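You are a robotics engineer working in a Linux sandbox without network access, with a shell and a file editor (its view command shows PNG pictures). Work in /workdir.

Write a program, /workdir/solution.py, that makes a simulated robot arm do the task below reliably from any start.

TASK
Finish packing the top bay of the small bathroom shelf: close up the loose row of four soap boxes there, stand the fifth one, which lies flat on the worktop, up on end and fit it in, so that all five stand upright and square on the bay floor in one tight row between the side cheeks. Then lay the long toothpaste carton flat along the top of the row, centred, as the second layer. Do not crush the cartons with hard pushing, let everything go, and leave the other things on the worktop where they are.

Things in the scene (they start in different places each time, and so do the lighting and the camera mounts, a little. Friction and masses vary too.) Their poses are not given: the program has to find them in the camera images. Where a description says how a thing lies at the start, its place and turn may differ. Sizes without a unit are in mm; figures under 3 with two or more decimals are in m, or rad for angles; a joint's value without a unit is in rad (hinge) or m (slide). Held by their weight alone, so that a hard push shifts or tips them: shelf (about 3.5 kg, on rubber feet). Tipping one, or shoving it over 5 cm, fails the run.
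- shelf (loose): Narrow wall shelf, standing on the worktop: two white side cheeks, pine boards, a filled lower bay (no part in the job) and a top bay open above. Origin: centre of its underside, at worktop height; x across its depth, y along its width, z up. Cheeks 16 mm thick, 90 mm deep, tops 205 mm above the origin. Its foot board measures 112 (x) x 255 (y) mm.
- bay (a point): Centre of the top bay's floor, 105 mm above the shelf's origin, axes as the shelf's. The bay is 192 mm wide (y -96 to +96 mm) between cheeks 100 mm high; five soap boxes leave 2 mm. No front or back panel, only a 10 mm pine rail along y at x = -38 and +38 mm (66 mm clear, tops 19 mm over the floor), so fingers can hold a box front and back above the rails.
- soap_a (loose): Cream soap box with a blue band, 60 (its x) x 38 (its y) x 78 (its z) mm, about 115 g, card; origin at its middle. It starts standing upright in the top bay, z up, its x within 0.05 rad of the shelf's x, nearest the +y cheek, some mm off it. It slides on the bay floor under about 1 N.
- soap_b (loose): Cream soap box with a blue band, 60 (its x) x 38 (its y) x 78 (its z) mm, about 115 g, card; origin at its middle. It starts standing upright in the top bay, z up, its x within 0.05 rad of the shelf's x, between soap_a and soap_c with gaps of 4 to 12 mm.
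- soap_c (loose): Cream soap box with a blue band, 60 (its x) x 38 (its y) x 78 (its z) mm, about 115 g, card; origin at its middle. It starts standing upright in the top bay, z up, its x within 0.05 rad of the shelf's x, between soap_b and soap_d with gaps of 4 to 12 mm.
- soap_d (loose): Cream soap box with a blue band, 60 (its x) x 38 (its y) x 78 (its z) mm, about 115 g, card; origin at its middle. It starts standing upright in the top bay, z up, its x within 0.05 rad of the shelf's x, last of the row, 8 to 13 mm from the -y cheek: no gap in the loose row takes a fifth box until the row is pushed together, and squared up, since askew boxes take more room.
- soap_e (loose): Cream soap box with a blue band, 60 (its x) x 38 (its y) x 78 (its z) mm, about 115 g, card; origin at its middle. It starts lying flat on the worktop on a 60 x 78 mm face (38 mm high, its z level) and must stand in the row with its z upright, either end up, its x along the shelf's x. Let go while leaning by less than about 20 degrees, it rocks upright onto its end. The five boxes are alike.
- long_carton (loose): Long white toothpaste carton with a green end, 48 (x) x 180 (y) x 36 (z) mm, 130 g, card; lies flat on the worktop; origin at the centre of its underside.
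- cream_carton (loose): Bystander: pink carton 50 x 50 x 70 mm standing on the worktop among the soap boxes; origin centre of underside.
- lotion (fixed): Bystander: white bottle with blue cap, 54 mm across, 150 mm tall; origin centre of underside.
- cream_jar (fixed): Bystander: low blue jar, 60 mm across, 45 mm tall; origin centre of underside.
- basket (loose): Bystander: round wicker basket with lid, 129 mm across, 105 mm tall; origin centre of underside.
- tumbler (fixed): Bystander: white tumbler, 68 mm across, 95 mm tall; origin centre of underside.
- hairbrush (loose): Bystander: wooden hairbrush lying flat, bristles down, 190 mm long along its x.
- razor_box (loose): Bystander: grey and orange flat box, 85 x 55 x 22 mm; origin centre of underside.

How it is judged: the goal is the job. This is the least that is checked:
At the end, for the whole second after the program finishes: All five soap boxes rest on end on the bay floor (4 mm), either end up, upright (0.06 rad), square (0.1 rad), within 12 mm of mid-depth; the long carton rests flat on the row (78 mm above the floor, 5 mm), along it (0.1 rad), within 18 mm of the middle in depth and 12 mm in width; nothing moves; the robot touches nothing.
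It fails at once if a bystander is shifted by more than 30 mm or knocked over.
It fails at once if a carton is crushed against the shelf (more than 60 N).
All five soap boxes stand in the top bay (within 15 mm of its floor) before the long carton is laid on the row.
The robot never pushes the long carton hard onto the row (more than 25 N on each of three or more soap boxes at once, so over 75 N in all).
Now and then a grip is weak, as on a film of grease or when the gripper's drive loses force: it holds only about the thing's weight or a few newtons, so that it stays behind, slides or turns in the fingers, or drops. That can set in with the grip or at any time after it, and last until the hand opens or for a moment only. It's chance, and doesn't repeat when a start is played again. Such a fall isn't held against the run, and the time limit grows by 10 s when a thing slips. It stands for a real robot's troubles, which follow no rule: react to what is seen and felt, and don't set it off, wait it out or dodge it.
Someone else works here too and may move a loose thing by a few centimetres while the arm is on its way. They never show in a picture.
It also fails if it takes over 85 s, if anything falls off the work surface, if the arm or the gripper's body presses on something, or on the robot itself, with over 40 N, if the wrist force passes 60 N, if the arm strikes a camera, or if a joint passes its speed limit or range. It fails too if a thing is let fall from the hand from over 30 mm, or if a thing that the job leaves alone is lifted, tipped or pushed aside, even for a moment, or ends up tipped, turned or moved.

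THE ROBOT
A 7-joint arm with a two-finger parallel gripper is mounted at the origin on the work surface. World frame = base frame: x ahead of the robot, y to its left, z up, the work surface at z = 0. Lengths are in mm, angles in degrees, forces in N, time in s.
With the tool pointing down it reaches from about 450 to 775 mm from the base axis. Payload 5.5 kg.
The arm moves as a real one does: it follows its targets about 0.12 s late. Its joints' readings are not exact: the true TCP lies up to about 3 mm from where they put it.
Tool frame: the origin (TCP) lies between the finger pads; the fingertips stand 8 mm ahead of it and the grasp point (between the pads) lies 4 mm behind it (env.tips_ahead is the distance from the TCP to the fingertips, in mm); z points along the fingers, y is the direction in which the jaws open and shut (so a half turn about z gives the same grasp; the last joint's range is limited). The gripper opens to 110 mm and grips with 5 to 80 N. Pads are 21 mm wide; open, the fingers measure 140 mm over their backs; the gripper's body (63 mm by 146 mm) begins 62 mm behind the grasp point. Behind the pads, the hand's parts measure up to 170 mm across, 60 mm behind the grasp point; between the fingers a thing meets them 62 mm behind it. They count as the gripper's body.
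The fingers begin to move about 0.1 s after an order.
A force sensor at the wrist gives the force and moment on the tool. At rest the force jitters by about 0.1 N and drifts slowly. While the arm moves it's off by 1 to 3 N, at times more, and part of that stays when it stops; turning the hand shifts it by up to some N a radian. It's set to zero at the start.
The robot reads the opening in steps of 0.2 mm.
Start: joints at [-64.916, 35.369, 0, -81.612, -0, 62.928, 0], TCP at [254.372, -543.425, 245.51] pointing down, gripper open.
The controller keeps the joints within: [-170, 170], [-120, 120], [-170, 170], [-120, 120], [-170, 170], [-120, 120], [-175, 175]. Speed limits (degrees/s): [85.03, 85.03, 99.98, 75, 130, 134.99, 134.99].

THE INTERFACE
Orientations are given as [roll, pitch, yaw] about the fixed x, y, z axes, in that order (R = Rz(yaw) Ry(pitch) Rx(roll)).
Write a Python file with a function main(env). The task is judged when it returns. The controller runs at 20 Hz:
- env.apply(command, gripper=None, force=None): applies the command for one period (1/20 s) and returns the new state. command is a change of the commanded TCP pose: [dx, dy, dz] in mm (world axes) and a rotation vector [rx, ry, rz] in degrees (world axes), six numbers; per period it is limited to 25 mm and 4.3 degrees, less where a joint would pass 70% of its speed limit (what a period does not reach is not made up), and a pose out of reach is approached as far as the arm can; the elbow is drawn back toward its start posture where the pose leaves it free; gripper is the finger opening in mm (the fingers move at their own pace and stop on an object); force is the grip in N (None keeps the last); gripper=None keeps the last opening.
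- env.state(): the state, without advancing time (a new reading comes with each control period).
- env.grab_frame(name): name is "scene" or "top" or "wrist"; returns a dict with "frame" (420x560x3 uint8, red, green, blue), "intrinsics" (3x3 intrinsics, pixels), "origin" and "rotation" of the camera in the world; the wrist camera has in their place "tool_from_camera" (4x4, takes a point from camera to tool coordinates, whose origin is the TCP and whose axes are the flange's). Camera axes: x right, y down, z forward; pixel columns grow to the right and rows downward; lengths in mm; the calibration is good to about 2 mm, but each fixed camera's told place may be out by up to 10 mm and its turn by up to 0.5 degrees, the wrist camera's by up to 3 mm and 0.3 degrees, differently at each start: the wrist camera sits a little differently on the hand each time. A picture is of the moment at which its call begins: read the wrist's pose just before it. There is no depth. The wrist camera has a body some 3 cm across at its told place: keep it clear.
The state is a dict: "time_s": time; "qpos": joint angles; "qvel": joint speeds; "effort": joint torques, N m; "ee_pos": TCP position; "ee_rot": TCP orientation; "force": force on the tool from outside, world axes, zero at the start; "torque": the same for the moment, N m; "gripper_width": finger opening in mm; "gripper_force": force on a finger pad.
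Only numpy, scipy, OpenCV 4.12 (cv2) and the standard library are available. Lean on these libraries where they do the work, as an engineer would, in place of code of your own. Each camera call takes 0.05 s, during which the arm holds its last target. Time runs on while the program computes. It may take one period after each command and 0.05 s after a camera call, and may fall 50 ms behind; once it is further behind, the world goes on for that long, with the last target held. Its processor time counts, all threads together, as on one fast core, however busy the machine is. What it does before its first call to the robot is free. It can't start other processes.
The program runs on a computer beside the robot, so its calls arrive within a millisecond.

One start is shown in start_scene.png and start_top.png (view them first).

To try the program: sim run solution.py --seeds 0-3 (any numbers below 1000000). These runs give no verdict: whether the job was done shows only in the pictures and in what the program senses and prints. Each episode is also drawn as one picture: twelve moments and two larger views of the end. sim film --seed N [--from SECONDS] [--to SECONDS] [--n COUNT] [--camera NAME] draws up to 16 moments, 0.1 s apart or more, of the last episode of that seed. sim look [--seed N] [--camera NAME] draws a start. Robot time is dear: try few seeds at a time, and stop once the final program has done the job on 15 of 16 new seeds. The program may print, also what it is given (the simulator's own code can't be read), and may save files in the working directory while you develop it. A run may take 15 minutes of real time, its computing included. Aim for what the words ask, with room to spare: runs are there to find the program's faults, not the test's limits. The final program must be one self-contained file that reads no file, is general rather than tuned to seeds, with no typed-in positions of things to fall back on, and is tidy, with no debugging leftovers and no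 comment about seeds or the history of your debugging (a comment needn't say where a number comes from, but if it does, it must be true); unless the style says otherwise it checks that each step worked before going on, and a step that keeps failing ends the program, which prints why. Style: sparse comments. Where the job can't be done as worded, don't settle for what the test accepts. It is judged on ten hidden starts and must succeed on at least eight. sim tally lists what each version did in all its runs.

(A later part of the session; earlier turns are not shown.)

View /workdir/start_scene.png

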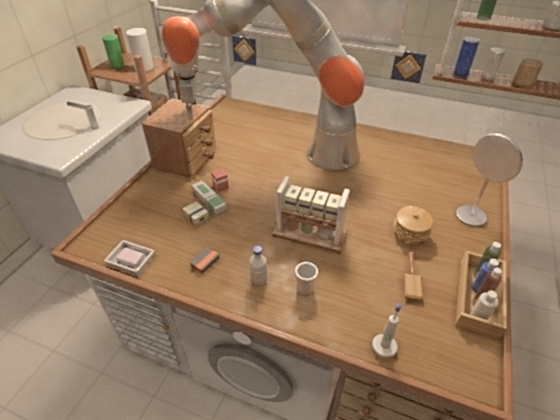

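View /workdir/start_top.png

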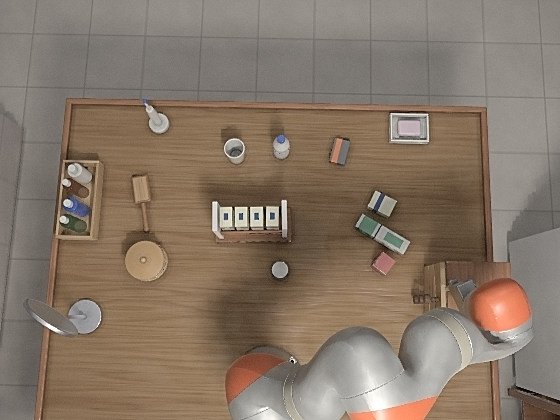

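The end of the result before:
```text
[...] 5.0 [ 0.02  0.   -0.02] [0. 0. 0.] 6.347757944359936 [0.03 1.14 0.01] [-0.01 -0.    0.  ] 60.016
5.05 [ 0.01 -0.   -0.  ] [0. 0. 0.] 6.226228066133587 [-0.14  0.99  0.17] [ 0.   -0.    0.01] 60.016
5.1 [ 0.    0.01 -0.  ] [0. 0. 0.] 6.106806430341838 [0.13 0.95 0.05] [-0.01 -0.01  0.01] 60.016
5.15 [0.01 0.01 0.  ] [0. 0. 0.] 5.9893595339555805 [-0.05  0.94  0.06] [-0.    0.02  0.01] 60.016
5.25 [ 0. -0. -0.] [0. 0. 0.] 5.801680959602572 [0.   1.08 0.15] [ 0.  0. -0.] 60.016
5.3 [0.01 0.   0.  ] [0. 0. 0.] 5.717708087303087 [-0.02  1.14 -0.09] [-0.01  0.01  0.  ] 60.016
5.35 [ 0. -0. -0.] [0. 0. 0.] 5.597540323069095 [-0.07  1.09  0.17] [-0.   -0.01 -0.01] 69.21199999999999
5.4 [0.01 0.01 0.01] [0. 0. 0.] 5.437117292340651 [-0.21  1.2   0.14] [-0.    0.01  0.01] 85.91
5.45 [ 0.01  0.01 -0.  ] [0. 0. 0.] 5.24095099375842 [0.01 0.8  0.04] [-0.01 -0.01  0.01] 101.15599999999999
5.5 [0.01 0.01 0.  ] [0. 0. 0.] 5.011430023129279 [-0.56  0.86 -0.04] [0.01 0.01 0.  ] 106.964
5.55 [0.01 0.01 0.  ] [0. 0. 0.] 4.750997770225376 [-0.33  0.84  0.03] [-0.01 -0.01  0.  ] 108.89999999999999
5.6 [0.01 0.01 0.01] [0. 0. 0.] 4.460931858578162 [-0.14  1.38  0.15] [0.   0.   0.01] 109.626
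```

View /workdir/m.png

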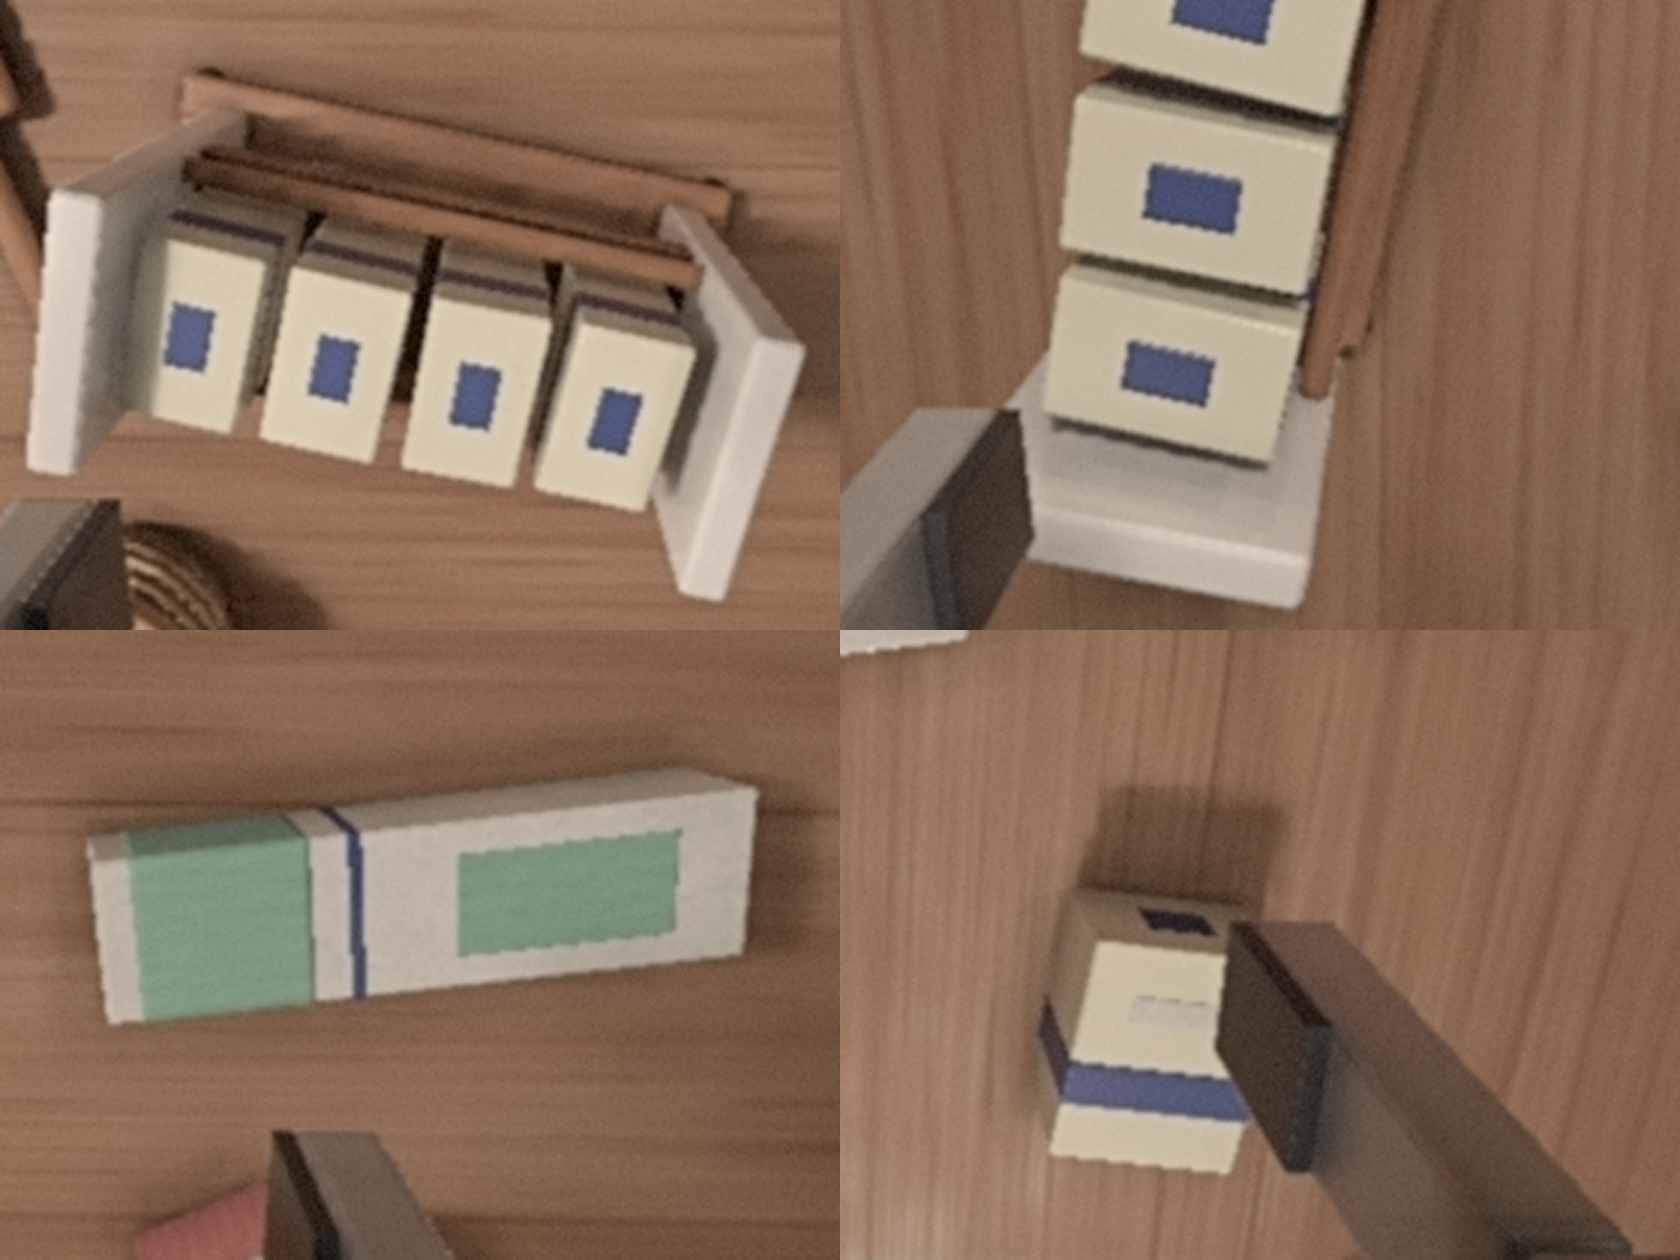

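```bash
cd /workdir; for s in 2 3 4 5 6; do sim look --seed $s --camera scene; done >/dev/null; cat > dev/seg.py <<'E'
import cv2,numpy as np,pickle
log,fr=pickle.load(open('dev/d/probe.pk','rb'))
I=[cv2.imread(f) for f in ['start_top.png','pics/look_1.png','pics/look_5.png','start_scene.png','pics/look_11.png']]+[fr[3]['frame'][...,::-1]]
rows=[]
for im in I:
    L=np.log(cv2.GaussianBlur(im.astype(np.float32),(0,0),.8)+8)
    a=L[...,2]-L[...,1];b=L[...,0]-L[...,1]
    print(np.median(a[150:300,150:400]),np.median(b[150:300,150:400]))
    c=lambda v,lo,hi:cv2.applyColorMap(np.clip((v-lo)/(hi-lo)*255,0,255).astype(np.uint8),cv2.COLORMAP_TURBO)
    rows.append(np.hstack([im,c(a,-.1,.5),c(-(a+b),-.2,.3)]))
cv2.imwrite('m.png',np.vstack(rows[:3]));cv2.imwrite('m2.png',np.vstack(rows[3:]))
f=fr[3];T=np.linalg.inv(f['tool_from_camera']);K=f['intrinsics']
out=[]
for f in (fr[3],fr[6]):
  im=cv2.resize(f['frame'][240:,:,::-1],None,fx=3,fy=3,interpolation=cv2.INTER_CUBIC);w=f['state']['gripper_width']/2
  for s in(-1,1):
    for lo,hi in[((-10.5,w,-66),(10.5,w+15,8)),((-31.5,0,-100),(31.5,73,-66))]:
        P=np.array([[x,y*s,z] for x in(lo[0],hi[0]) for y in(lo[1],hi[1]) for z in(lo[2],hi[2])])
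        u=(P@T[:3,:3].T+T[:3,3])@K.T;u=(u[:,:2]/u[:,2:]-[0,240]+.5)*3-.5
        for i in range(8):
            for k in(1,2,4):
                if not i&k: cv2.line(im,tuple(u[i].round().astype(int)),tuple(u[i|k].round().astype(int)),(0,255,0),1)
  out.append(im)
cv2.imwrite('m3.png',np.vstack(out))
E
python3 dev/seg.py
```

View /workdir/m.png

View /workdir/m2.png

View /workdir/m3.png

```text
0.19160485 -0.24374151
0.20052218 -0.22956705
0.21871305 -0.2052288
0.2606678 -0.32860017
0.24823332 -0.2751634
0.26098824 -0.23098016
```

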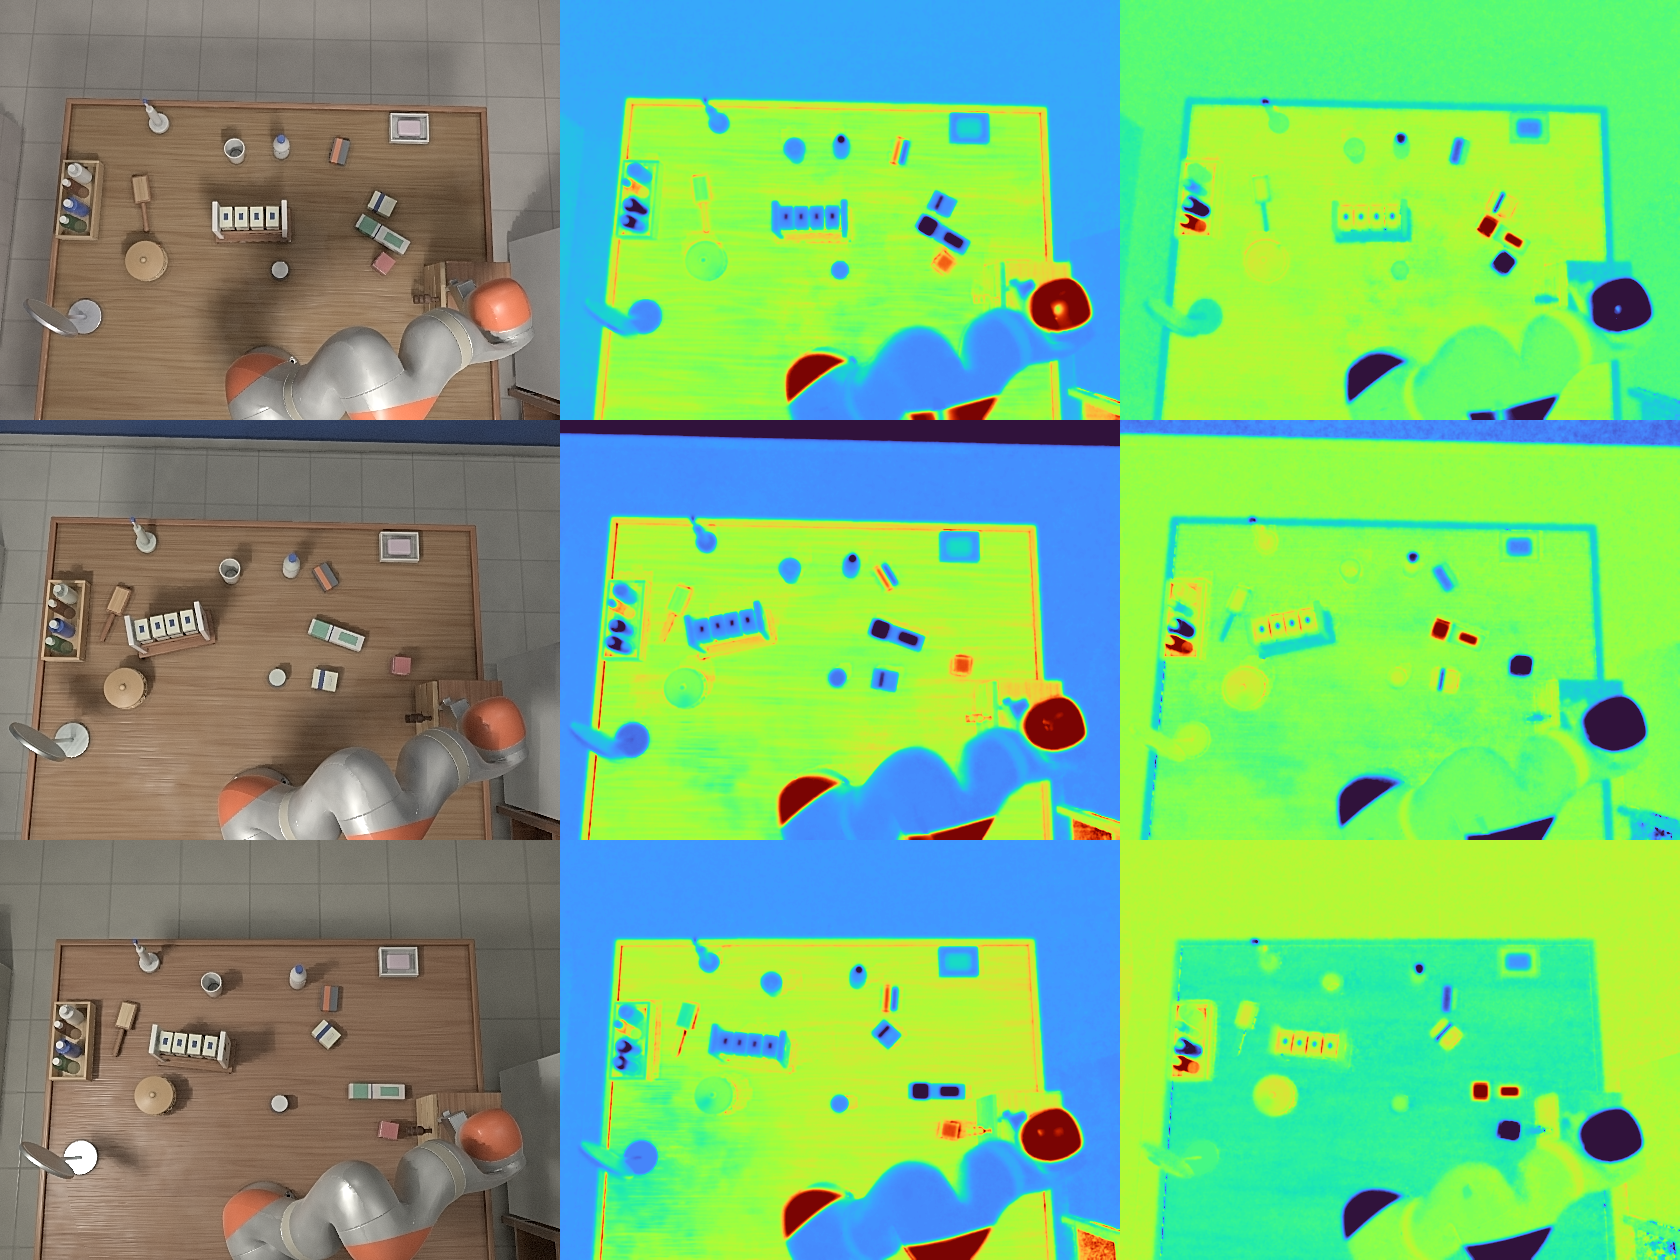

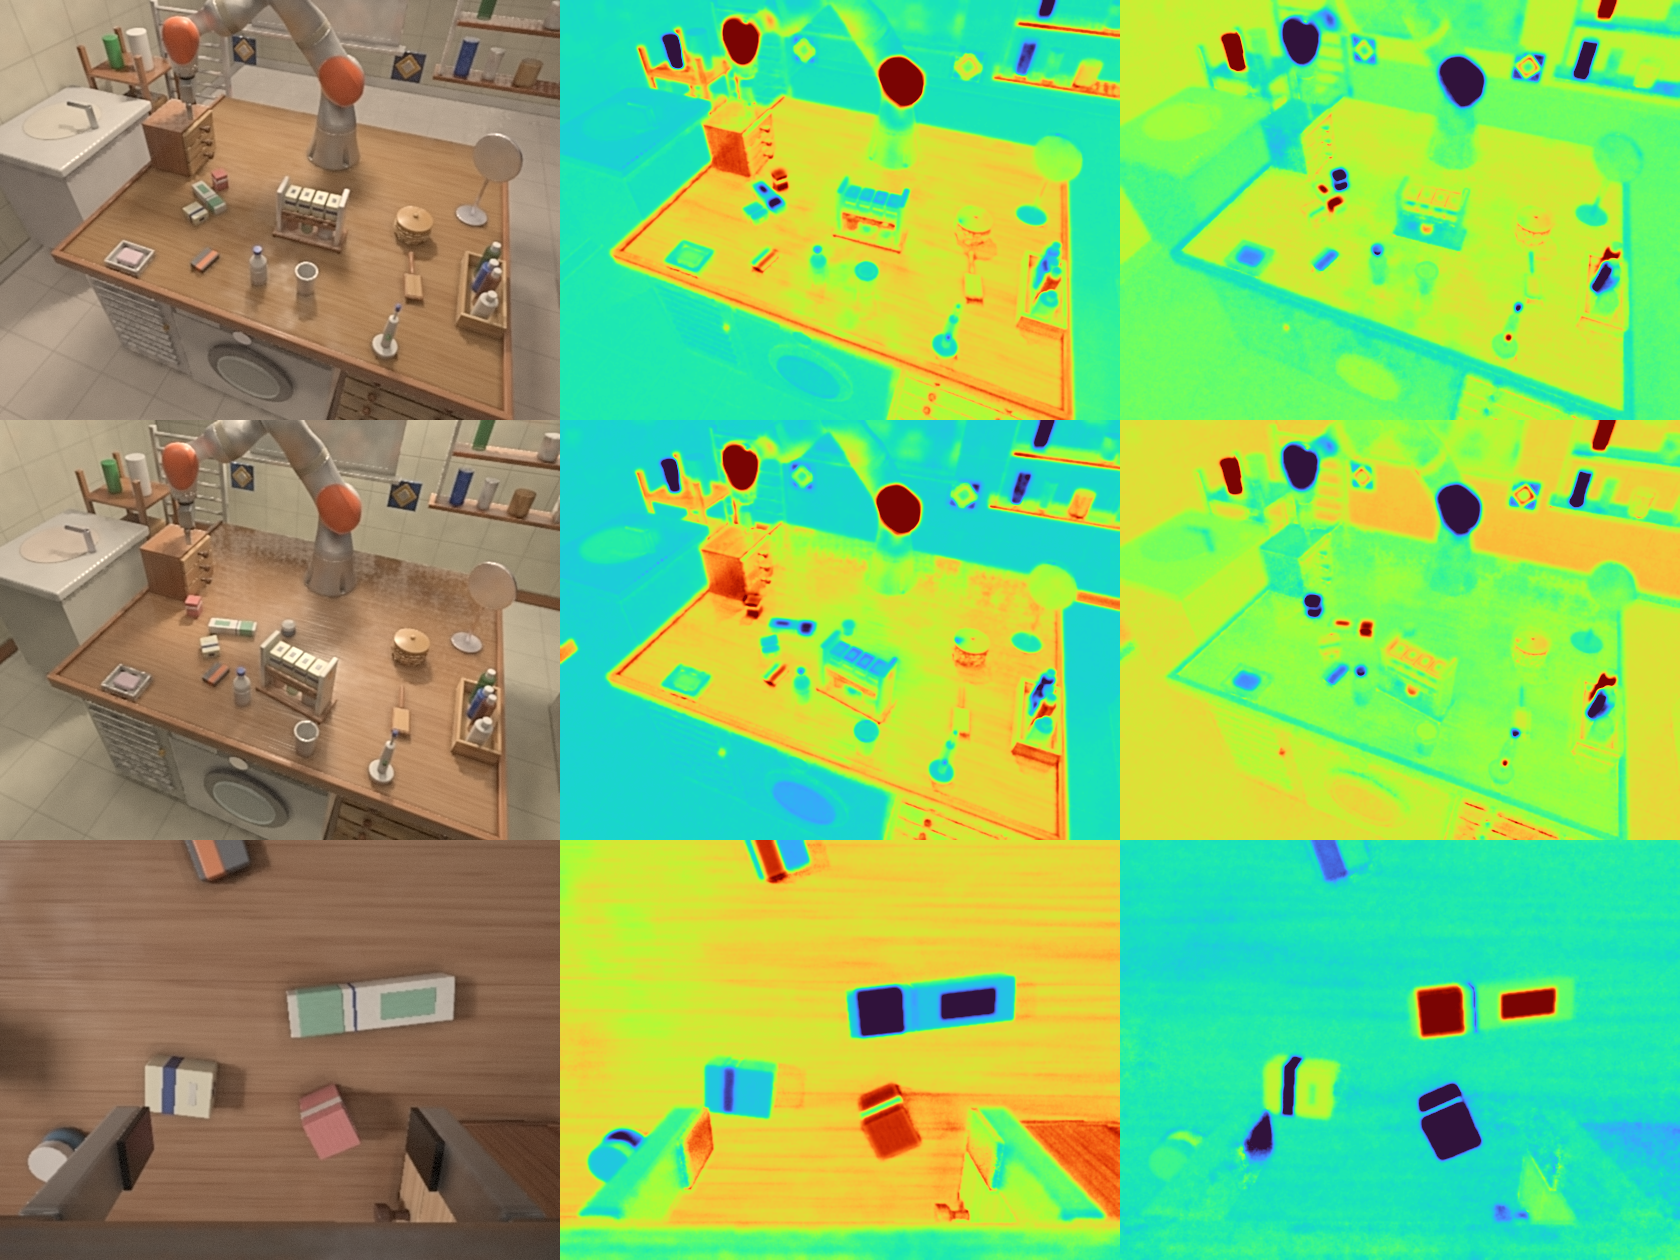

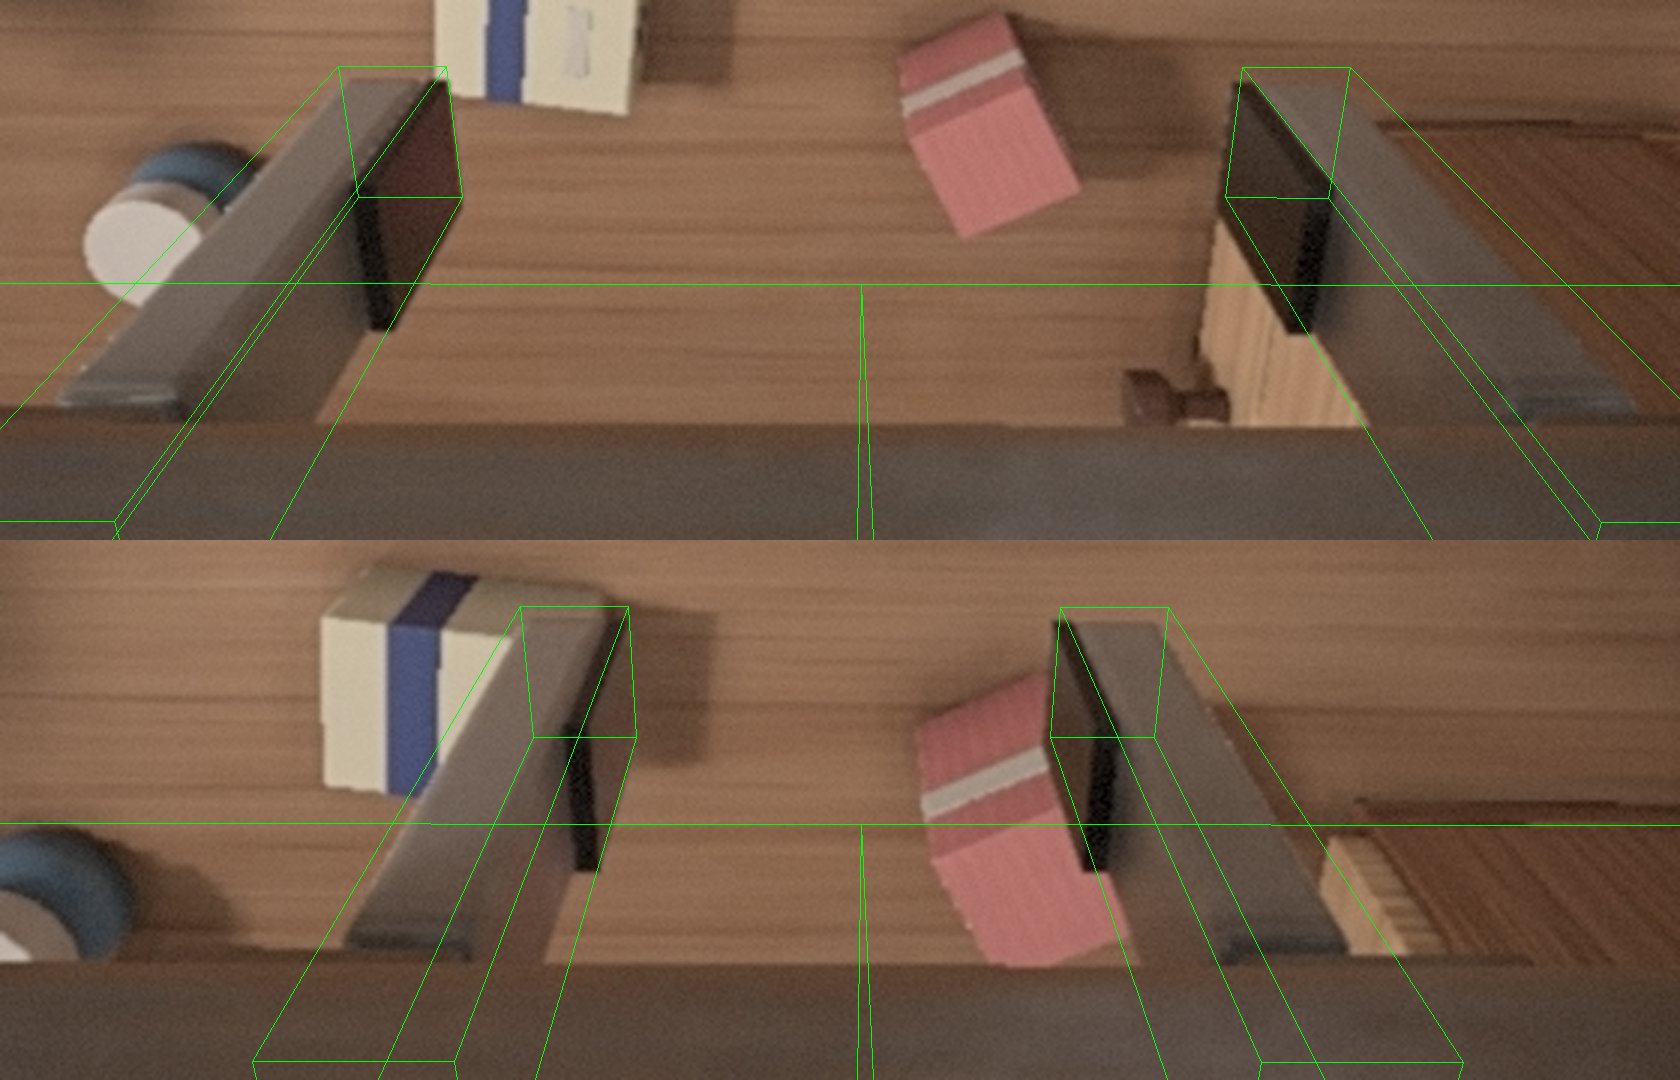

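```bash
cd /workdir; cat > dev/seg2.py <<'E'
import cv2,numpy as np,pickle
log,fr=pickle.load(open('dev/d/probe.pk','rb'))
I=[cv2.imread(f) for f in ['start_top.png','pics/look_1.png','pics/look_5.png','start_scene.png','pics/look_9.png','pics/look_11.png','pics/look_12.png']]+[fr[i]['frame'][...,::-1] for i in(3,4,5,9,10)]
rows=[]
for im in I:
    L=np.log(cv2.GaussianBlur(im.astype(np.float32),(0,0),.8)+8)
    a=L[...,2]-L[...,1];b=L[...,0]-L[...,1]
    w=(a>.15)&(a<.4)&(b<-.1)
    a0,b0=np.median(a[w]),np.median(b[w])
    g=L[...,1]
    G=np.hypot(cv2.Sobel(g,cv2.CV_32F,1,0),cv2.Sobel(g,cv2.CV_32F,0,1))/8
    e=cv2.Canny((cv2.Sobel(g,cv2.CV_32F,1,0)*125).astype(np.int16),(cv2.Sobel(g,cv2.CV_32F,0,1)*125).astype(np.int16),40,90,L2gradient=True)
    m=(a<.55*a0)|(a>a0+.09)|(np.abs(a+b-a0-b0)>.07)|(e>0)
    k=cv2.getStructuringElement(cv2.MORPH_ELLIPSE,(7,7))
    free=cv2.erode((~m).astype(np.uint8),k)
    n,lab,st,_=cv2.connectedComponentsWithStats(free,connectivity=4)
    big=st[:,4]>2500;big[0]=False
    free=cv2.dilate(big[lab].astype(np.uint8),k)
    o=im.copy();o[free==0]=o[free==0]//2+np.array([120,0,0],np.uint8);o[e>0]=(0,255,0)
    rows.append(o)
cv2.imwrite('m.png',np.vstack([np.hstack(rows[i:i+3]) for i in(0,3,6,9)]))
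E
python3 dev/seg2.py
```

View /workdir/m.png

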